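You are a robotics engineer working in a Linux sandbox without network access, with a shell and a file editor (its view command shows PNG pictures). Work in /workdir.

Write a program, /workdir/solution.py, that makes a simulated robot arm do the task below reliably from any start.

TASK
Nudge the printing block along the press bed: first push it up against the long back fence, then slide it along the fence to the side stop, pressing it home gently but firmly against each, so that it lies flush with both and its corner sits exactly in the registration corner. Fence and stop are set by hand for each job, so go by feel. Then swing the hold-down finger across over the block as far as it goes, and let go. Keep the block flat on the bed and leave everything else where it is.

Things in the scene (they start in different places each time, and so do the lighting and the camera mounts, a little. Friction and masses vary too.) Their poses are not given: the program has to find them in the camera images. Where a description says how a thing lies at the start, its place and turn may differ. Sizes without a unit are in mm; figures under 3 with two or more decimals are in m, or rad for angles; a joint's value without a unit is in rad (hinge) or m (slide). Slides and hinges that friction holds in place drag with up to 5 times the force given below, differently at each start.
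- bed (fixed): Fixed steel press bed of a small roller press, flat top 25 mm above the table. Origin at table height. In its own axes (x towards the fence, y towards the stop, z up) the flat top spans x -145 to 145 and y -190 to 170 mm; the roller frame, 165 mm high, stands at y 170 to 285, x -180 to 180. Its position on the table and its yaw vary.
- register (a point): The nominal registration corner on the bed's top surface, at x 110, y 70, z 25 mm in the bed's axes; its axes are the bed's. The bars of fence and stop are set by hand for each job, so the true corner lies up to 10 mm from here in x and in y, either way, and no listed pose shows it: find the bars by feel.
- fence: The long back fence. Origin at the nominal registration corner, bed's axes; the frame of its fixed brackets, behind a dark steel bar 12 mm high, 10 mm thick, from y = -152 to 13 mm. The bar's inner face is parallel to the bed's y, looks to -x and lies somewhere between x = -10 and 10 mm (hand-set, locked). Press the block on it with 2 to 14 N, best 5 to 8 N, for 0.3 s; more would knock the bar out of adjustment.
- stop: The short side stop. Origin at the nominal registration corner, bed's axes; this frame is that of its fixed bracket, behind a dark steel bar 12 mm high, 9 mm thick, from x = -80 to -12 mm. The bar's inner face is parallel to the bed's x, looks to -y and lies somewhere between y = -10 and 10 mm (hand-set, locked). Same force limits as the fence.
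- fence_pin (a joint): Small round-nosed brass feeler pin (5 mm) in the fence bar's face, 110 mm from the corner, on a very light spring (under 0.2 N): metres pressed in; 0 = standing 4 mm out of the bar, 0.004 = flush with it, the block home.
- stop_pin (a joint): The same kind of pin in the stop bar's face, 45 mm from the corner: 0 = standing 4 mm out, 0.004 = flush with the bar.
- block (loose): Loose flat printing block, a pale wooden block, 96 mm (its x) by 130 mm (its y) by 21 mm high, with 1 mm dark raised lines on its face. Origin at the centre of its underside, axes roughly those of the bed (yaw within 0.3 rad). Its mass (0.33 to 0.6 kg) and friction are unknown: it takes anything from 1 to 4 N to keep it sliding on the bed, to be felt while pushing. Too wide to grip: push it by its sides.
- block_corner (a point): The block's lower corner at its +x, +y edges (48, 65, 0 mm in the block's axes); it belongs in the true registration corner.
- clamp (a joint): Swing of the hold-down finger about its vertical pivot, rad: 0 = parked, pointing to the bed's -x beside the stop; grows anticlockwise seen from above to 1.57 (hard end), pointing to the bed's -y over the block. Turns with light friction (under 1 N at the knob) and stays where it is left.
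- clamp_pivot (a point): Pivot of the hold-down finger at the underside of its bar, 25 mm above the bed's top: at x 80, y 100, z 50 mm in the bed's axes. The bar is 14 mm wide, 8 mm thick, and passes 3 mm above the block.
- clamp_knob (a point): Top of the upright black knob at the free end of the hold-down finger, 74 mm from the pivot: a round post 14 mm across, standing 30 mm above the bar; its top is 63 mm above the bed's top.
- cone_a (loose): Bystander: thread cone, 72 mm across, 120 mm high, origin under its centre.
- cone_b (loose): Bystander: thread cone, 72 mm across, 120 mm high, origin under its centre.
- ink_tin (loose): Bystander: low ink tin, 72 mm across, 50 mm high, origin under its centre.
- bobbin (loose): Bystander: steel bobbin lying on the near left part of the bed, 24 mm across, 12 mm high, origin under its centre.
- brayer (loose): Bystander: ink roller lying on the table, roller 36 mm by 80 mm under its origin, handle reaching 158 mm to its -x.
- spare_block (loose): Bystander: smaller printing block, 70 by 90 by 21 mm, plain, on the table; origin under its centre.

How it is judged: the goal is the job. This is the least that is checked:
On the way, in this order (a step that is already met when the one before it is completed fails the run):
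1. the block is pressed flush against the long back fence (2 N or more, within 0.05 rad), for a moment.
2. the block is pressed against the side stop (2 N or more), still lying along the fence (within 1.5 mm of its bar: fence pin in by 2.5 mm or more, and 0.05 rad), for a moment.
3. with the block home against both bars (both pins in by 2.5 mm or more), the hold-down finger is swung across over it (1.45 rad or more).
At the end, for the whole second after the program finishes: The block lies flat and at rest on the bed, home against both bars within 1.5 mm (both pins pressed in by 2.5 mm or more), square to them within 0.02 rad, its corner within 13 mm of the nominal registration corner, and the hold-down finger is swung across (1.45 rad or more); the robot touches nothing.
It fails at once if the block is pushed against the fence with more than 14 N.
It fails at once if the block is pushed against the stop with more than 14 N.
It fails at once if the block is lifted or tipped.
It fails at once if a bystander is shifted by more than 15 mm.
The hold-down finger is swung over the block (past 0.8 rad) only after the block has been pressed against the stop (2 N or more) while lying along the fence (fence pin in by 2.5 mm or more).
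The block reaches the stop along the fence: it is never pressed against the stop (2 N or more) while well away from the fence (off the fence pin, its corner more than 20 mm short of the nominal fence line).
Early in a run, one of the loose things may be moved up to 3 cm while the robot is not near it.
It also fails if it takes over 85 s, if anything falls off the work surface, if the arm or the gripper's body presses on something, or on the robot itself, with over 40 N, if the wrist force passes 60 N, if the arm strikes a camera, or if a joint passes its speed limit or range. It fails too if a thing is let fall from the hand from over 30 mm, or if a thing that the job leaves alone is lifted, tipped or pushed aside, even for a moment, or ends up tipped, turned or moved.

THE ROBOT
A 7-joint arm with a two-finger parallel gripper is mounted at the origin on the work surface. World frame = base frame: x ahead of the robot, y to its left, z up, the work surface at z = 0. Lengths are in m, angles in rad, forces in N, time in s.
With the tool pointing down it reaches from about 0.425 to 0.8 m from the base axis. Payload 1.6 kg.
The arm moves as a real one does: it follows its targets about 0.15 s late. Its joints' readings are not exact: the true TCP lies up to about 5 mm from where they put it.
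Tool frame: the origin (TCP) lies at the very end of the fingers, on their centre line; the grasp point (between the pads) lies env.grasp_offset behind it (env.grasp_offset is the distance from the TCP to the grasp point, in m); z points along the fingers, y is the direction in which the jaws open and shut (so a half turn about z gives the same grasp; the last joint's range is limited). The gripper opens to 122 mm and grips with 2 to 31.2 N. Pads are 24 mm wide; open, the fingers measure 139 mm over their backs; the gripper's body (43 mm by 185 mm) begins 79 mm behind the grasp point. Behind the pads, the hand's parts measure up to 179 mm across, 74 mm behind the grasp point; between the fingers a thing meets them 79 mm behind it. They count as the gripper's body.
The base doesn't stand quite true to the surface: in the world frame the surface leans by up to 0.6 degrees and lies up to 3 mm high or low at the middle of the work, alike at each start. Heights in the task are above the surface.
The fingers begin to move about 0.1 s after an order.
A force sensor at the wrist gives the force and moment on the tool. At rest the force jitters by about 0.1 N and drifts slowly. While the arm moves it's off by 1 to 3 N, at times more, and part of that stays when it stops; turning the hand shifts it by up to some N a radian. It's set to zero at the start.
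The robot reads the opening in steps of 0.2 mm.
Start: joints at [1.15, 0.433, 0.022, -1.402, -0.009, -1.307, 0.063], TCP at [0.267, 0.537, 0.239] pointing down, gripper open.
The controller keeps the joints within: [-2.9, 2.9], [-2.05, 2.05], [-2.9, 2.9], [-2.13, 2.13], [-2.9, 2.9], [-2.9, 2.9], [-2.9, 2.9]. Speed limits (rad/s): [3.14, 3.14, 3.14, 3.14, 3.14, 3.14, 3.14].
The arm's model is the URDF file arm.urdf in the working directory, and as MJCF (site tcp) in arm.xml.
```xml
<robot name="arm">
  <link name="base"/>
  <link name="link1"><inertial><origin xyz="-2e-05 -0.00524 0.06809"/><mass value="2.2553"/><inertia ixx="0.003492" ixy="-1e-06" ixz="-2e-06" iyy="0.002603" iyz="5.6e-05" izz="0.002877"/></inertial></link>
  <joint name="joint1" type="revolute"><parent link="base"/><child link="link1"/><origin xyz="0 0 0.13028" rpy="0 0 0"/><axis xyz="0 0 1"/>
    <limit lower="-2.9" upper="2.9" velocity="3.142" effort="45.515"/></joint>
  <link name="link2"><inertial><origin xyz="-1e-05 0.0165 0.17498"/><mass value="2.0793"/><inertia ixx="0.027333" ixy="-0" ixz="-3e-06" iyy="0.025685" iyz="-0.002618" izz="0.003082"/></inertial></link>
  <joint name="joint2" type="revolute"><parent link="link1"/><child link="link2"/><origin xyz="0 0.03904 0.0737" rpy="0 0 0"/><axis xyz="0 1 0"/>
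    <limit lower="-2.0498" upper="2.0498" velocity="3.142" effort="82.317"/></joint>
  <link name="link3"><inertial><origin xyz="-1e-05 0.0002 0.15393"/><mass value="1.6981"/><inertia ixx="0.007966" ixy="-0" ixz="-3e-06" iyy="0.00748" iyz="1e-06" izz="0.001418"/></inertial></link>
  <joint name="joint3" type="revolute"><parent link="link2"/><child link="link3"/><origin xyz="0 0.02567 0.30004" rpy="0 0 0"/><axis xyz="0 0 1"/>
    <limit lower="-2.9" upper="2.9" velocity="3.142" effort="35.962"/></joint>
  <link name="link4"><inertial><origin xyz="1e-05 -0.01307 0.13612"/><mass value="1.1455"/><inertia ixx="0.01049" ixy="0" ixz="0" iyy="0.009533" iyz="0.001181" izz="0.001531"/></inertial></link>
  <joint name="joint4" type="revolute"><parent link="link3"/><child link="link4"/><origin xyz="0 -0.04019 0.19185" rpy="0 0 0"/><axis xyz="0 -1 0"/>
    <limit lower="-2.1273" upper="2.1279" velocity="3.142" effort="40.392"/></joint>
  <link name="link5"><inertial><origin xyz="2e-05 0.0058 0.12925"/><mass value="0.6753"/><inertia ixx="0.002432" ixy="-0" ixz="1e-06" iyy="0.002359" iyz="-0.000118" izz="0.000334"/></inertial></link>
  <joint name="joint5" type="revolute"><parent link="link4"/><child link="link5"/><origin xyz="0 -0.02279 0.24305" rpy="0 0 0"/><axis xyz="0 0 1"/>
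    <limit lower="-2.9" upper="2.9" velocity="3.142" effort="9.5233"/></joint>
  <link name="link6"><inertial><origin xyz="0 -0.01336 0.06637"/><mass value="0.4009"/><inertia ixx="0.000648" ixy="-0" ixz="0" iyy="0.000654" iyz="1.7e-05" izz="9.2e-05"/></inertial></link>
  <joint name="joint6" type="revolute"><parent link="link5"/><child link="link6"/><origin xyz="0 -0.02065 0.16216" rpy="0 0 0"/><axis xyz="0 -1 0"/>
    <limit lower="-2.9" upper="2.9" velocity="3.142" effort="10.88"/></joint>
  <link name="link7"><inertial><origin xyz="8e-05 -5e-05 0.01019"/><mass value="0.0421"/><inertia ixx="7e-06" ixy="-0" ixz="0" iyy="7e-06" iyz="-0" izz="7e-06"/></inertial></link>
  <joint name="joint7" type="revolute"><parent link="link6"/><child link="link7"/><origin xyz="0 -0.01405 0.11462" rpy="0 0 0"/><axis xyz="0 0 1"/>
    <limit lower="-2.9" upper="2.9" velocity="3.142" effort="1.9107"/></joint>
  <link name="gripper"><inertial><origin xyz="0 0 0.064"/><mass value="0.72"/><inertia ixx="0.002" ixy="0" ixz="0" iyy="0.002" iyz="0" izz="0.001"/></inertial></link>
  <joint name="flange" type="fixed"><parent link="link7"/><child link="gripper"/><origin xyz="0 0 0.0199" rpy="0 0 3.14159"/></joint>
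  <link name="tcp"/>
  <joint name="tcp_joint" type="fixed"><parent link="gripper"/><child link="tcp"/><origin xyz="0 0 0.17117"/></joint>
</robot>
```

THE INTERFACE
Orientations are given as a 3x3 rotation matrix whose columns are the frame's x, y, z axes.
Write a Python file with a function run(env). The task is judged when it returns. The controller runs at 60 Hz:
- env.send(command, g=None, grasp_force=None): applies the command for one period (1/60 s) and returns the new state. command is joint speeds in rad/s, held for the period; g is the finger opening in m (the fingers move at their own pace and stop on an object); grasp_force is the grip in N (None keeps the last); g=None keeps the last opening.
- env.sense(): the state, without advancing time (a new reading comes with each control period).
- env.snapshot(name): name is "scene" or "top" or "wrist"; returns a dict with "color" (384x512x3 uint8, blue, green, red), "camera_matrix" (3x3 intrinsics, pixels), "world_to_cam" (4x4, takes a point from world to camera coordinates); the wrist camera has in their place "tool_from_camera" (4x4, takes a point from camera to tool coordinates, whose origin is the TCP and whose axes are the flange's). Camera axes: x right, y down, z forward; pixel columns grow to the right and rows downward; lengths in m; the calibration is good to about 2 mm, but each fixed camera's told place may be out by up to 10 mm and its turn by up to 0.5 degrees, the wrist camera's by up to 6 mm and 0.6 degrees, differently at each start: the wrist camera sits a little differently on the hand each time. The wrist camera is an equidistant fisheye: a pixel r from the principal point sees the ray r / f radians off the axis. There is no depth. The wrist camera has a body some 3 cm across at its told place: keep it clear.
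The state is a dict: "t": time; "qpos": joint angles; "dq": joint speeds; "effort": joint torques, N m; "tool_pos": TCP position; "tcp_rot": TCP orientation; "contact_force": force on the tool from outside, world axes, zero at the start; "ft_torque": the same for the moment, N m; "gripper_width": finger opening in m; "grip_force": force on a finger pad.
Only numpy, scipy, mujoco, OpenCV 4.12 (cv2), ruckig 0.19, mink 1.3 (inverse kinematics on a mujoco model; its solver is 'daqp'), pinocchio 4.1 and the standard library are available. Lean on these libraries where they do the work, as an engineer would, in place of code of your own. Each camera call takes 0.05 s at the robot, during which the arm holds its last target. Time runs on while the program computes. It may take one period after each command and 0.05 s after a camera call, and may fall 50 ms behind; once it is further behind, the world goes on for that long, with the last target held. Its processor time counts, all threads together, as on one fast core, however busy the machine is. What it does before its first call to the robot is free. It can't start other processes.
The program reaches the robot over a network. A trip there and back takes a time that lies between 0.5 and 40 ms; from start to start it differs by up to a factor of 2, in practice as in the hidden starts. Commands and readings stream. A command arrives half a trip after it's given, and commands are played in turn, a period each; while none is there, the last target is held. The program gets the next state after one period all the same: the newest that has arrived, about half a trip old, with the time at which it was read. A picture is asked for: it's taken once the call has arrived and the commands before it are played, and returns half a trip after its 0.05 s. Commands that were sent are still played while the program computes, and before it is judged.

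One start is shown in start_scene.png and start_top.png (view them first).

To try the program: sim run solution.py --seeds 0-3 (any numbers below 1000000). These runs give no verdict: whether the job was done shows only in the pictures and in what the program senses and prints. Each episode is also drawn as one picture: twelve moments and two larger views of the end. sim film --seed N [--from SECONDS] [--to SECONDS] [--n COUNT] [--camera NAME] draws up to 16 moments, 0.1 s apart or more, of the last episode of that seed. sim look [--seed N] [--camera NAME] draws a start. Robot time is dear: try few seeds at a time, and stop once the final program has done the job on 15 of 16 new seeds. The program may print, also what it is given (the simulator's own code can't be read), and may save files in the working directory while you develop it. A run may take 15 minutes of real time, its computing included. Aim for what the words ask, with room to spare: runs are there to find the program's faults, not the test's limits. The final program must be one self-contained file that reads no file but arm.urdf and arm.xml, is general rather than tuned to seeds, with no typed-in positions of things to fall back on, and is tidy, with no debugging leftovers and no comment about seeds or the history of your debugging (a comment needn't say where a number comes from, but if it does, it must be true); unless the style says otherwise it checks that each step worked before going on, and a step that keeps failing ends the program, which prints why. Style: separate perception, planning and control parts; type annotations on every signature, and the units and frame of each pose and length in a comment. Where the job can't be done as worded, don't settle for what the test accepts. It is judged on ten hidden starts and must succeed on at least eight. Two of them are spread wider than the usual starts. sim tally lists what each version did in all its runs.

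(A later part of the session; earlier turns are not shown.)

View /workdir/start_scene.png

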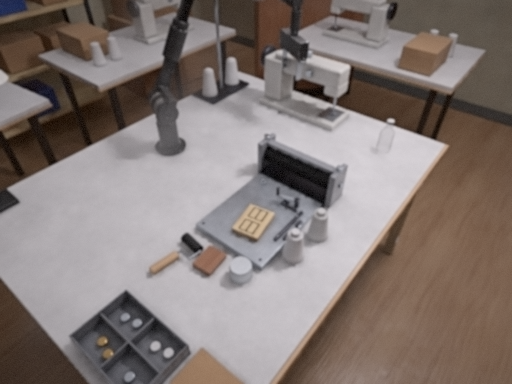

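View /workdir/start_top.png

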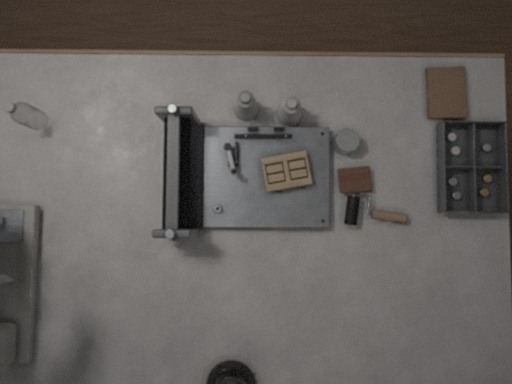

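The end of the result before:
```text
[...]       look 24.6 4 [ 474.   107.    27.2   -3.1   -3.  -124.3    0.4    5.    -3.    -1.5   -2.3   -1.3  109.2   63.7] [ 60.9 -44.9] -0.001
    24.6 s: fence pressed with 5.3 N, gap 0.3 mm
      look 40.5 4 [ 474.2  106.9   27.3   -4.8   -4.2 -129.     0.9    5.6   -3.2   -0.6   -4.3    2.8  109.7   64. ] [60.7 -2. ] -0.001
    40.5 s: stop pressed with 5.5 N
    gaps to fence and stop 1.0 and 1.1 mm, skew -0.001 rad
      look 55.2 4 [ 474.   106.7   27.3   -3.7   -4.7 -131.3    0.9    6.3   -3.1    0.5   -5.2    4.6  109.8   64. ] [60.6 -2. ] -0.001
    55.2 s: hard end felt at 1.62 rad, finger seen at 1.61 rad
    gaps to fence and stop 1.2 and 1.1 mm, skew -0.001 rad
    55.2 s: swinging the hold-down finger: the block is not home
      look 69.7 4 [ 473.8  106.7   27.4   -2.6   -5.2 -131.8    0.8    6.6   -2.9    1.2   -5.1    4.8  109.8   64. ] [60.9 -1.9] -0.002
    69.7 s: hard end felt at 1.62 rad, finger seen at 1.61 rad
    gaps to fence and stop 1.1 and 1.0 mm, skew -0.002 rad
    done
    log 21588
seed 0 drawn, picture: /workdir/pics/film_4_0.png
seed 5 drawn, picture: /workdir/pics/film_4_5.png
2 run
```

```bash
cd /workdir/dev; python replay.py 55647 21588; cp /tmp/a.png /tmp/r.png; python show.py 55647 7 56; cp /tmp/p.png /tmp/p1.png;  python show.py 21588 7 56
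```

View /tmp/r.png

View /tmp/p1.png

View /tmp/p.png

View /tmp/a.png

```text
55647 0 [ 14.1 -36.7] 0.136 [61.8 48.7]
55647 1 [ 13.9 -36.8] 0.136 [61.9 49. ]
55647 2 [ 66.4 -42.7] -0.001 [ 0.5 47.9]
55647 3 [66.3  4.8] -0.0 [0.7 0.3]
55647 4 [66.2  4.8] -0.0 [0.7 0.3]
21588 0 [-10.3 -59.5] -0.275 [90.4 73.7]
21588 1 [-10.3 -59.5] -0.274 [90.2 73.5]
21588 2 [ 60.9 -44.9] -0.001 [ 0.4 43.6]
21588 3 [60.7 -2. ] -0.0 [1. 1.]
21588 4 [60.7 -2. ] -0.001 [1.3 1.2]
21588 5 [60.9 -1.9] -0.002 [1.1 1. ]
[(7.0, 'move'), (8.2, 'zero_force'), (8.7, 'touch_bed'), (10.1, 'move'), (10.7, 'zero_force'), (11.1, 'press_home'), (20.8, 'let_go'), (21.8, 'move'), (23.4, 'picture'), (24.1, 'move'), (25.9, 'zero_force'), (26.3, 'lean_on_block'), (28.8, 'press_home'), (37.6, 'let_go'), (38.6, 'move'), (40.0, 'picture'), (40.8, 'move'), (44.3, 'zero_force'), (44.7, 'swing_to_end'), (52.7, 'let_go'), (53.6, 'move'), (54.9, 'picture')]
[(7.0, 'move'), (7.7, 'zero_force'), (8.1, 'touch_bed'), (9.2, 'move'), (9.9, 'zero_force'), (10.3, 'press_home'), (21.4, 'let_go'), (22.4, 'move'), (24.0, 'picture'), (24.8, 'move'), (26.5, 'zero_force'), (26.9, 'lean_on_block'), (29.3, 'press_home'), (37.5, 'let_go'), (38.5, 'move'), (39.9, 'picture'), (40.7, 'move'), (44.2, 'zero_force'), (44.6, 'swing_to_end'), (52.4, 'let_go'), (53.4, 'move'), (54.6, 'picture'), (55.5, 'move')]
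```

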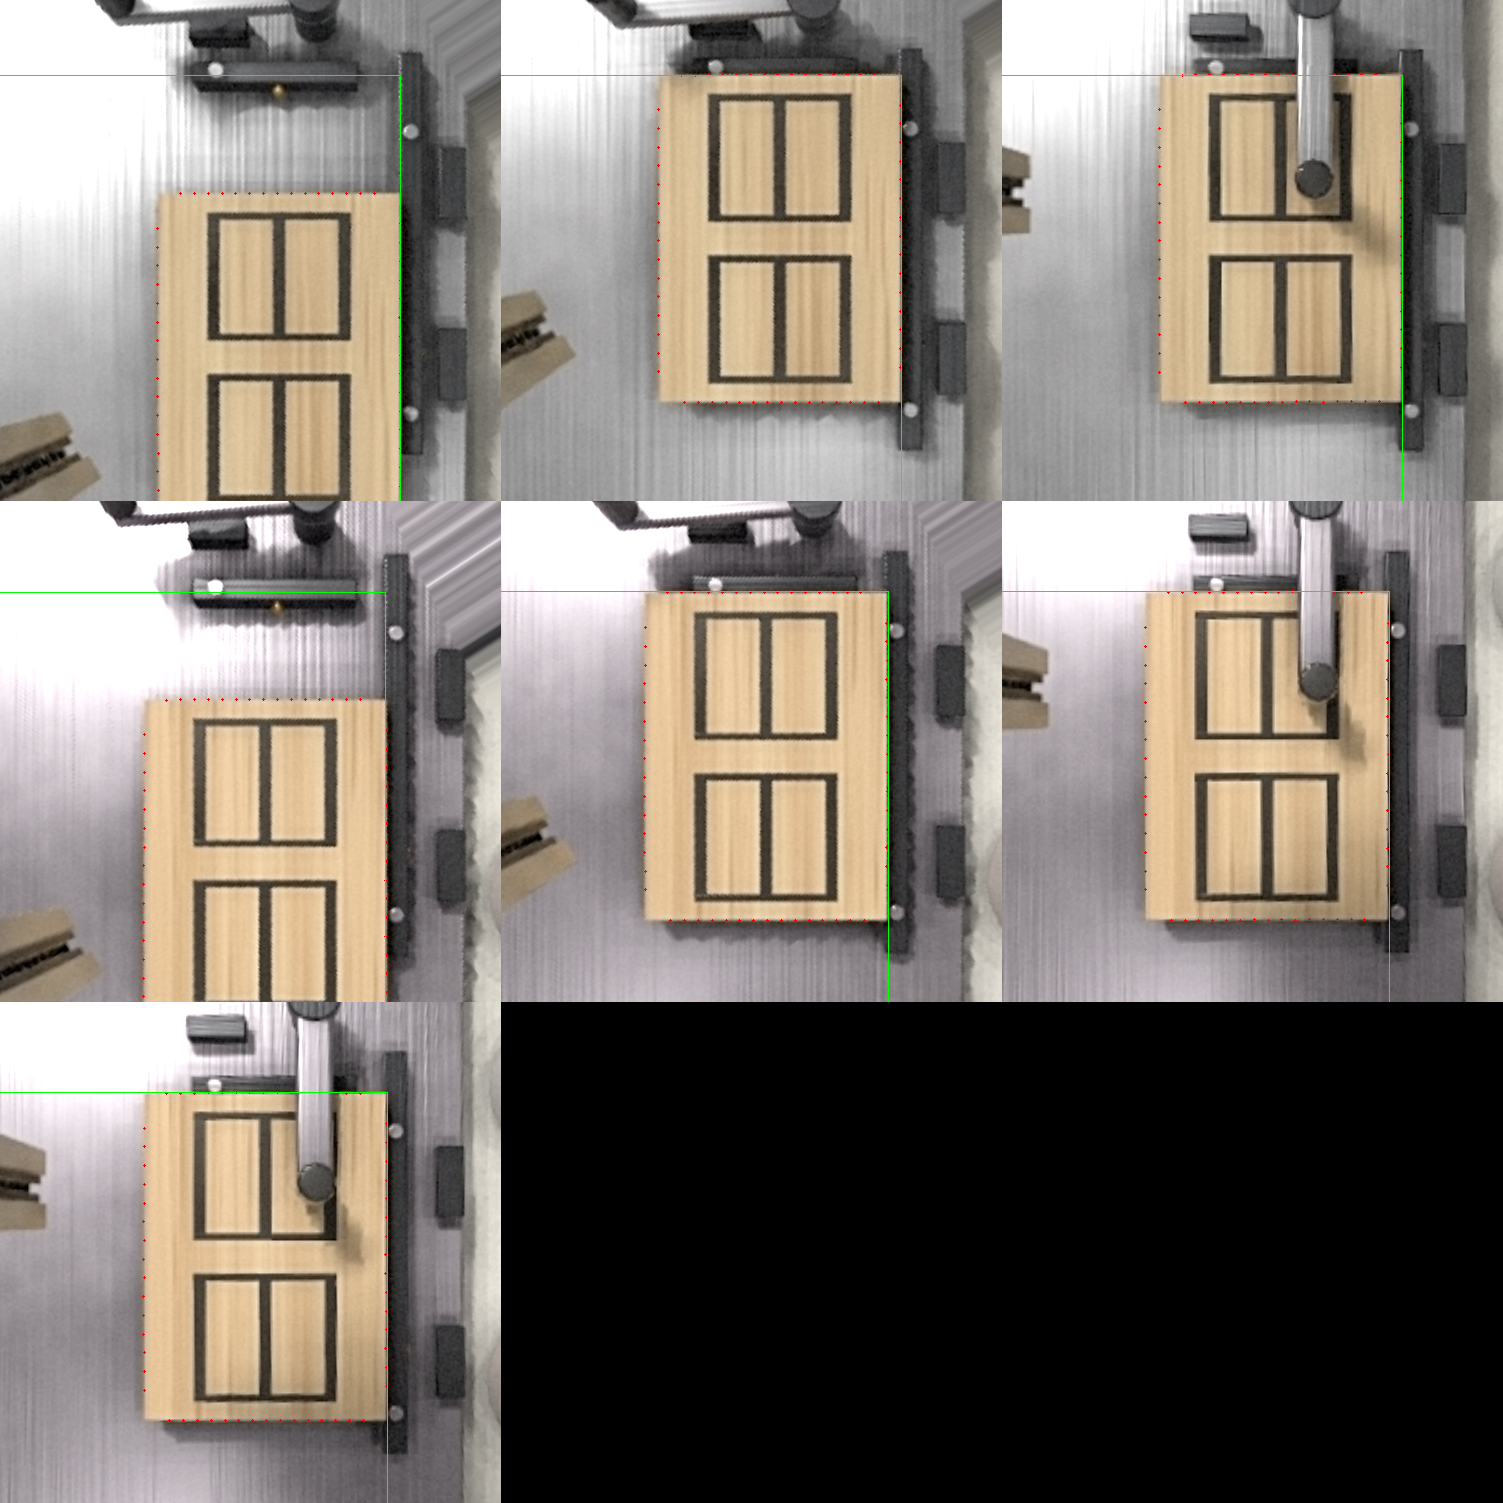

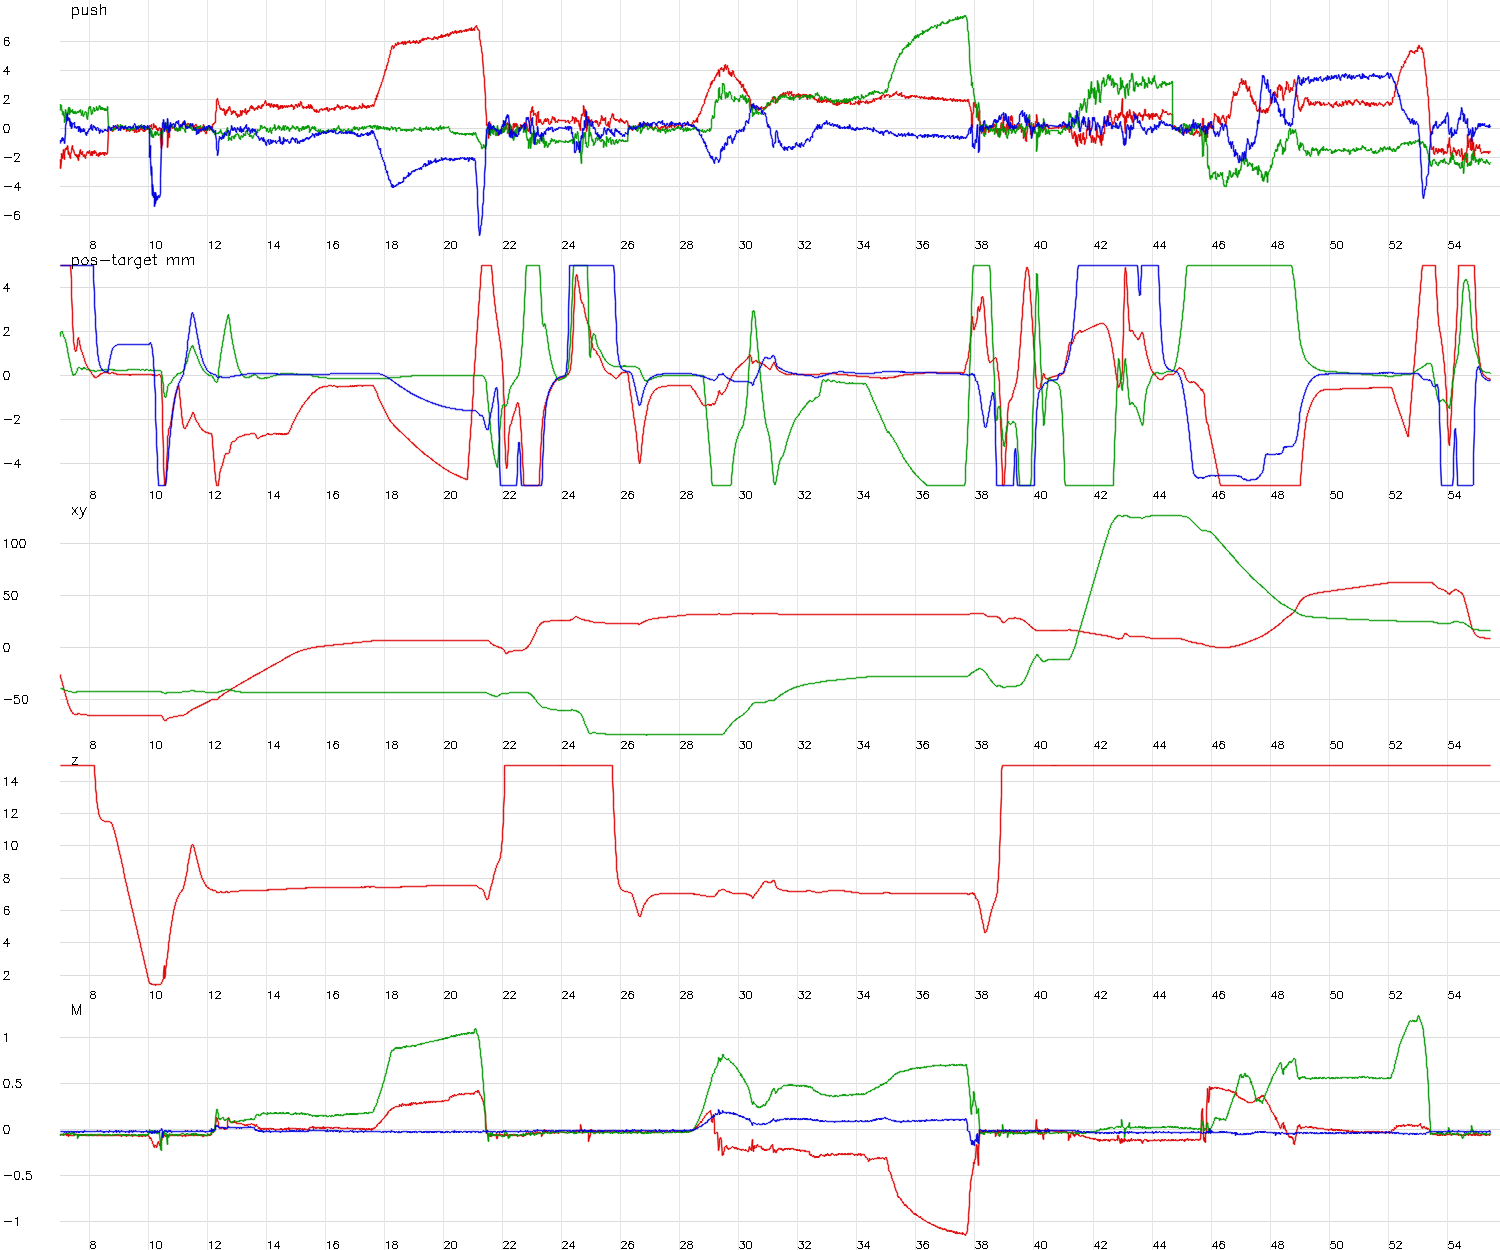

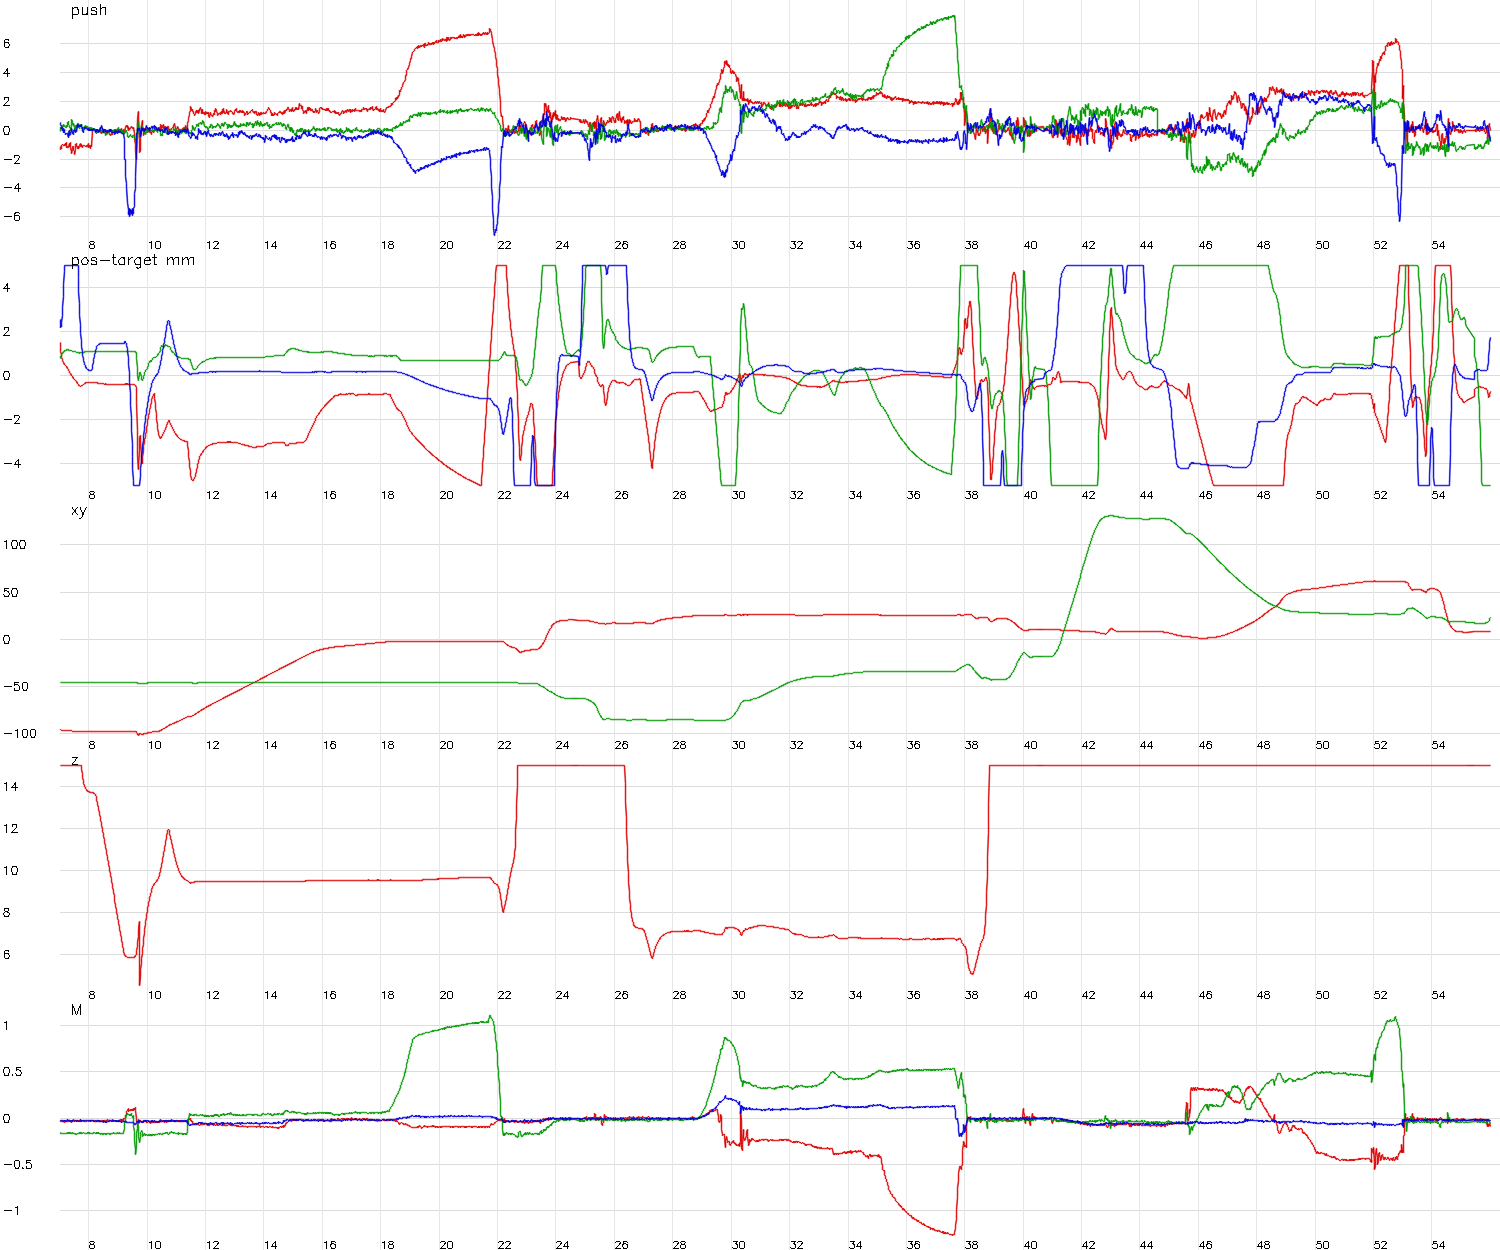

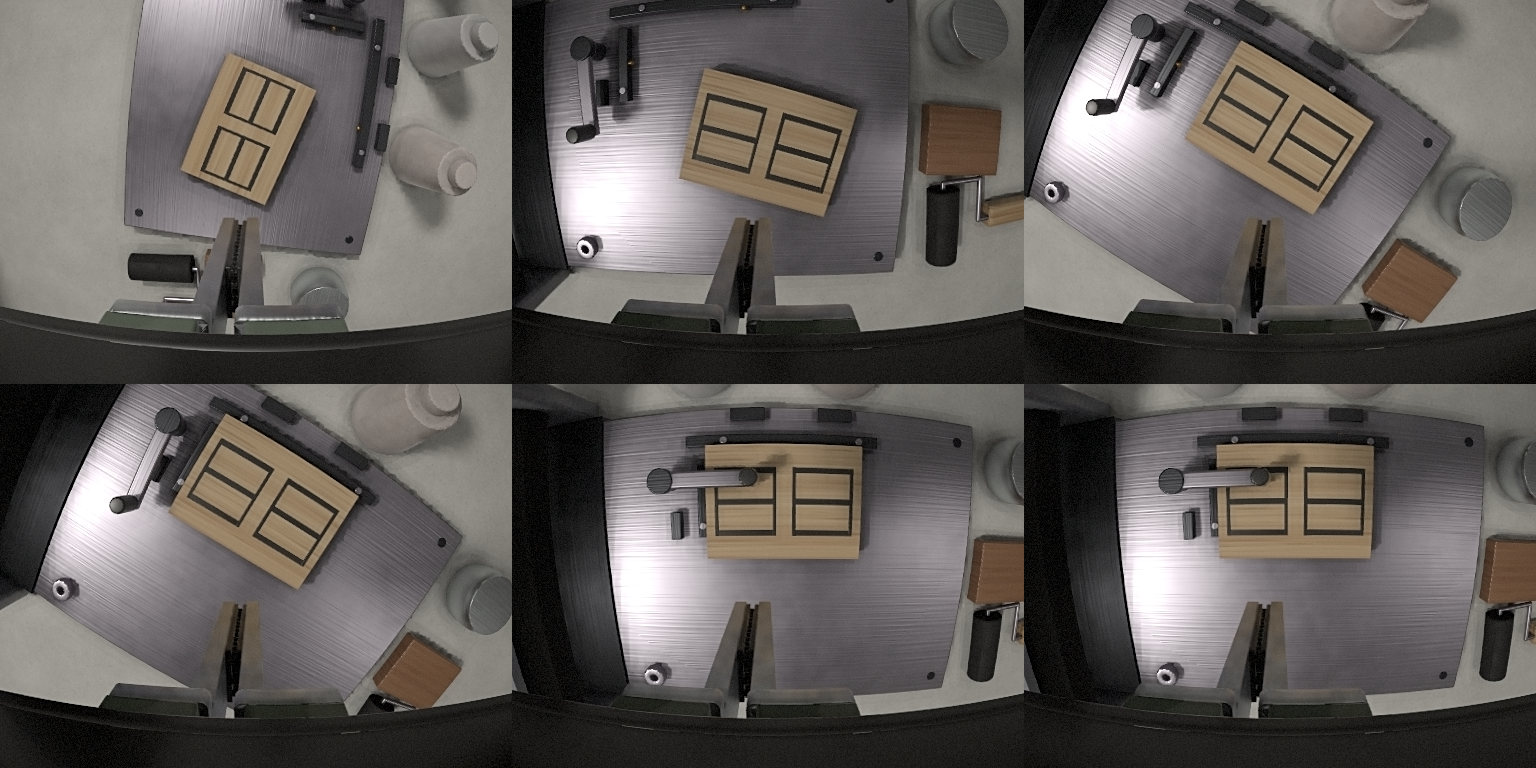

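```bash
cd /workdir/dev; cat > dbg.py <<'EOF'
from replay import *
import mujoco
m=mujoco.MjModel.from_xml_path('../arm.xml');d=mujoco.MjData(m)
log,_=pickle.load(open('log_55647.pkl','rb'))
for l in log:
    if 44<l['t']<50 and round(l['t']*60)%30==0:
        d.qpos[:]=l['qc'];mujoco.mj_kinematics(m,d);print(round(l['t'],1),(l['tool_pos']-d.site_xpos[0])*1e3,round(d.site_xpos[0][2]*1e3,1),(l['qpos']-l['qc'])*1e3,l['qc']*100)
for key in('55647','21588'):
    B,V=views(key);sv=S.Survey(S.search_bed(V[0],B))
    for v in V:c=sv.add_view(v)
    print(sv._estimate[14:].reshape(-1,6)*1e3)
    for i,f in enumerate(sv._sightings):
        c=sv._camera(i,sv._estimate);print([( (S.BED_SCREWS+S.BAR_SCREWS).index(s),c.project(s.position(sv.corner))-p) for s,p in f])
    g=S.plane_grid(np.array([.08,.05,.033]),.05,.0002)
    cv2.imwrite(f'/tmp/w{key}.png',np.hstack([c.sample(v.color,g),cv2.cvtColor(np.clip(c.sample(S.woodiness(v.color),g)*3+60,0,255).astype(np.uint8),8)])[::-1])
cv2.imwrite('/tmp/a.png',np.vstack([cv2.imread(f'/tmp/w{k}.png') for k in('55647','21588')]))
EOF
python dbg.py
```

View /tmp/a.png

```text
44.5 [0.1 0.1 0.3] 71.9 [ 0.3 -0.4 -0.1  0.3 -0.  -0.4  0.5] [  23.    51.2   -0.  -174.    -0.2  -88.9  219.7]
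45.0 [ 0.8  2.1 -0.5] 71.9 [ 3.6  2.9 -0.1  3.6  0.  -1.5 25.3] [  22.7   50.9    0.  -174.5   -0.2  -88.7  215.8]
45.5 [ 1.1  5.6 -4.7] 71.9 [ 9.1 12.8  0.5  7.6  0.1 -2.  67.8] [  20.8   49.6    0.  -176.9   -0.2  -87.6  196.3]
46.0 [ 1.2 14.9 -4.6] 72.0 [20.7 11.3  4.2  5.8  3.7  4.5 59.2] [  18.4   48.4    0.  -178.8   -0.2  -86.8  173.6]
46.5 [-2.1 14.9 -4.6] 72.0 [22.2  9.3  4.3  2.2  3.7 -2.1 60.4] [  15.6   47.9    0.  -179.9   -0.2  -86.4  150.5]
47.0 [-5.2 14.3 -4.7] 72.0 [22.2  6.6  4.  -2.9  3.7 -5.2 72. ] [  12.7   47.8    0.  -179.9   -0.2  -86.4  127.4]
47.5 [-8.  13.5 -4.8] 72.0 [ 21.3   1.4   4.  -12.3   3.3  -0.9  70.7] [   9.9   48.4    0.  -178.9   -0.2  -86.8  104.3]
48.0 [-11.3  12.7  -3.6] 72.0 [ 20.   -5.2   3.8 -20.1   3.2  -1.4  60. ] [   7.2   49.5    0.  -177.    -0.2  -87.6   81.3]
48.5 [-12.   10.2  -3.3] 72.1 [ 16.1  -6.5   3.1 -21.5   1.8  -3.   58.6] [   5.1   50.9    0.  -174.5   -0.2  -88.7   60.2]
49.0 [-4.3  2.8 -1.6] 72.1 [ 1.7 -2.3  2.9 -8.6  1.7  0.4 27.2] [   4.1   51.8    0.  -172.9   -0.2  -89.4   49. ]
49.5 [-0.8  0.5 -0.1] 72.1 [ 0.8 -1.2  0.2 -2.2  0.   1.  12.9] [   3.7   52.3    0.  -172.    -0.2  -89.7   43.8]
[[ 0.   0.  -0.1  0.   0.1  0.4]
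 [ 0.3 -0.3 -0.1  0.4  0.3  0.6]
 [ 0.2 -0.   0.   0.1  0.3  0.2]
 [-0.4  0.1  0.1 -0.2 -0.5 -0.7]
 [-0.1  0.2  0.1 -0.3 -0.1 -0.4]]
[(0, array([-0.1, -0.1])), (1, array([-0.2, -0.1])), (2, array([0.2, 0.1])), (3, array([0.1, 0.3])), (4, array([-0.1, -0.2]))]
[(0, array([-0.1,  0.2])), (1, array([-0.1,  0.2])), (2, array([ 0. , -0.4])), (3, array([ 0.1, -0.3])), (4, array([0.1, 0.1]))]
[(1, array([ 0.2, -0.3])), (2, array([ 0.3, -0.4])), (3, array([-0.3,  0.8])), (4, array([ 0., -0.]))]
[(1, array([ 0.1, -0.2])), (2, array([-0.3,  0.5])), (3, array([-0.1, -0.1]))]
[(0, array([-0.2,  0.1])), (1, array([-0. , -0.2])), (2, array([0.1, 0.8])), (3, array([ 0. , -0.3]))]
[[-0.  -0.1 -0.3  0.4  0.  -0.1]
 [ 0.2 -0.2 -0.2  0.4  0.2  0.8]
 [ 0.4  0.1 -0.  -0.1  0.5  0.9]
 [-0.   0.2  0.4 -0.5  0.1 -0.4]
 [-0.3  0.1  0.1 -0.1 -0.4 -0.5]
 [-0.3 -0.   0.1 -0.  -0.4 -0.4]]
[(0, array([-0.2,  0.1])), (1, array([-0.2, -0.1])), (2, array([ 0.5, -0. ])), (3, array([0.5, 0.2])), (4, array([-0.6, -0.3]))]
[(0, array([-0. ,  0.2])), (2, array([ 0.4, -0.9])), (4, array([-0.2,  0.2]))]
[(1, array([0., 0.])), (2, array([ 0.5, -0.5])), (3, array([-0.1,  0.8])), (4, array([-0.1, -0.1]))]
[(1, array([ 0.1, -0.4])), (2, array([-0.3,  0.2])), (3, array([-0.3,  0.3])), (4, array([0.7, 0.1]))]
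[(0, array([-0.,  0.])), (1, array([-0.1, -0.5])), (2, array([-0.1,  0.2])), (3, array([-0. ,  0.2]))]
[(0, array([-0.1,  0. ])), (1, array([ 0. , -0.3])), (2, array([0.1, 0.3])), (3, array([-0.2, -0. ]))]
```

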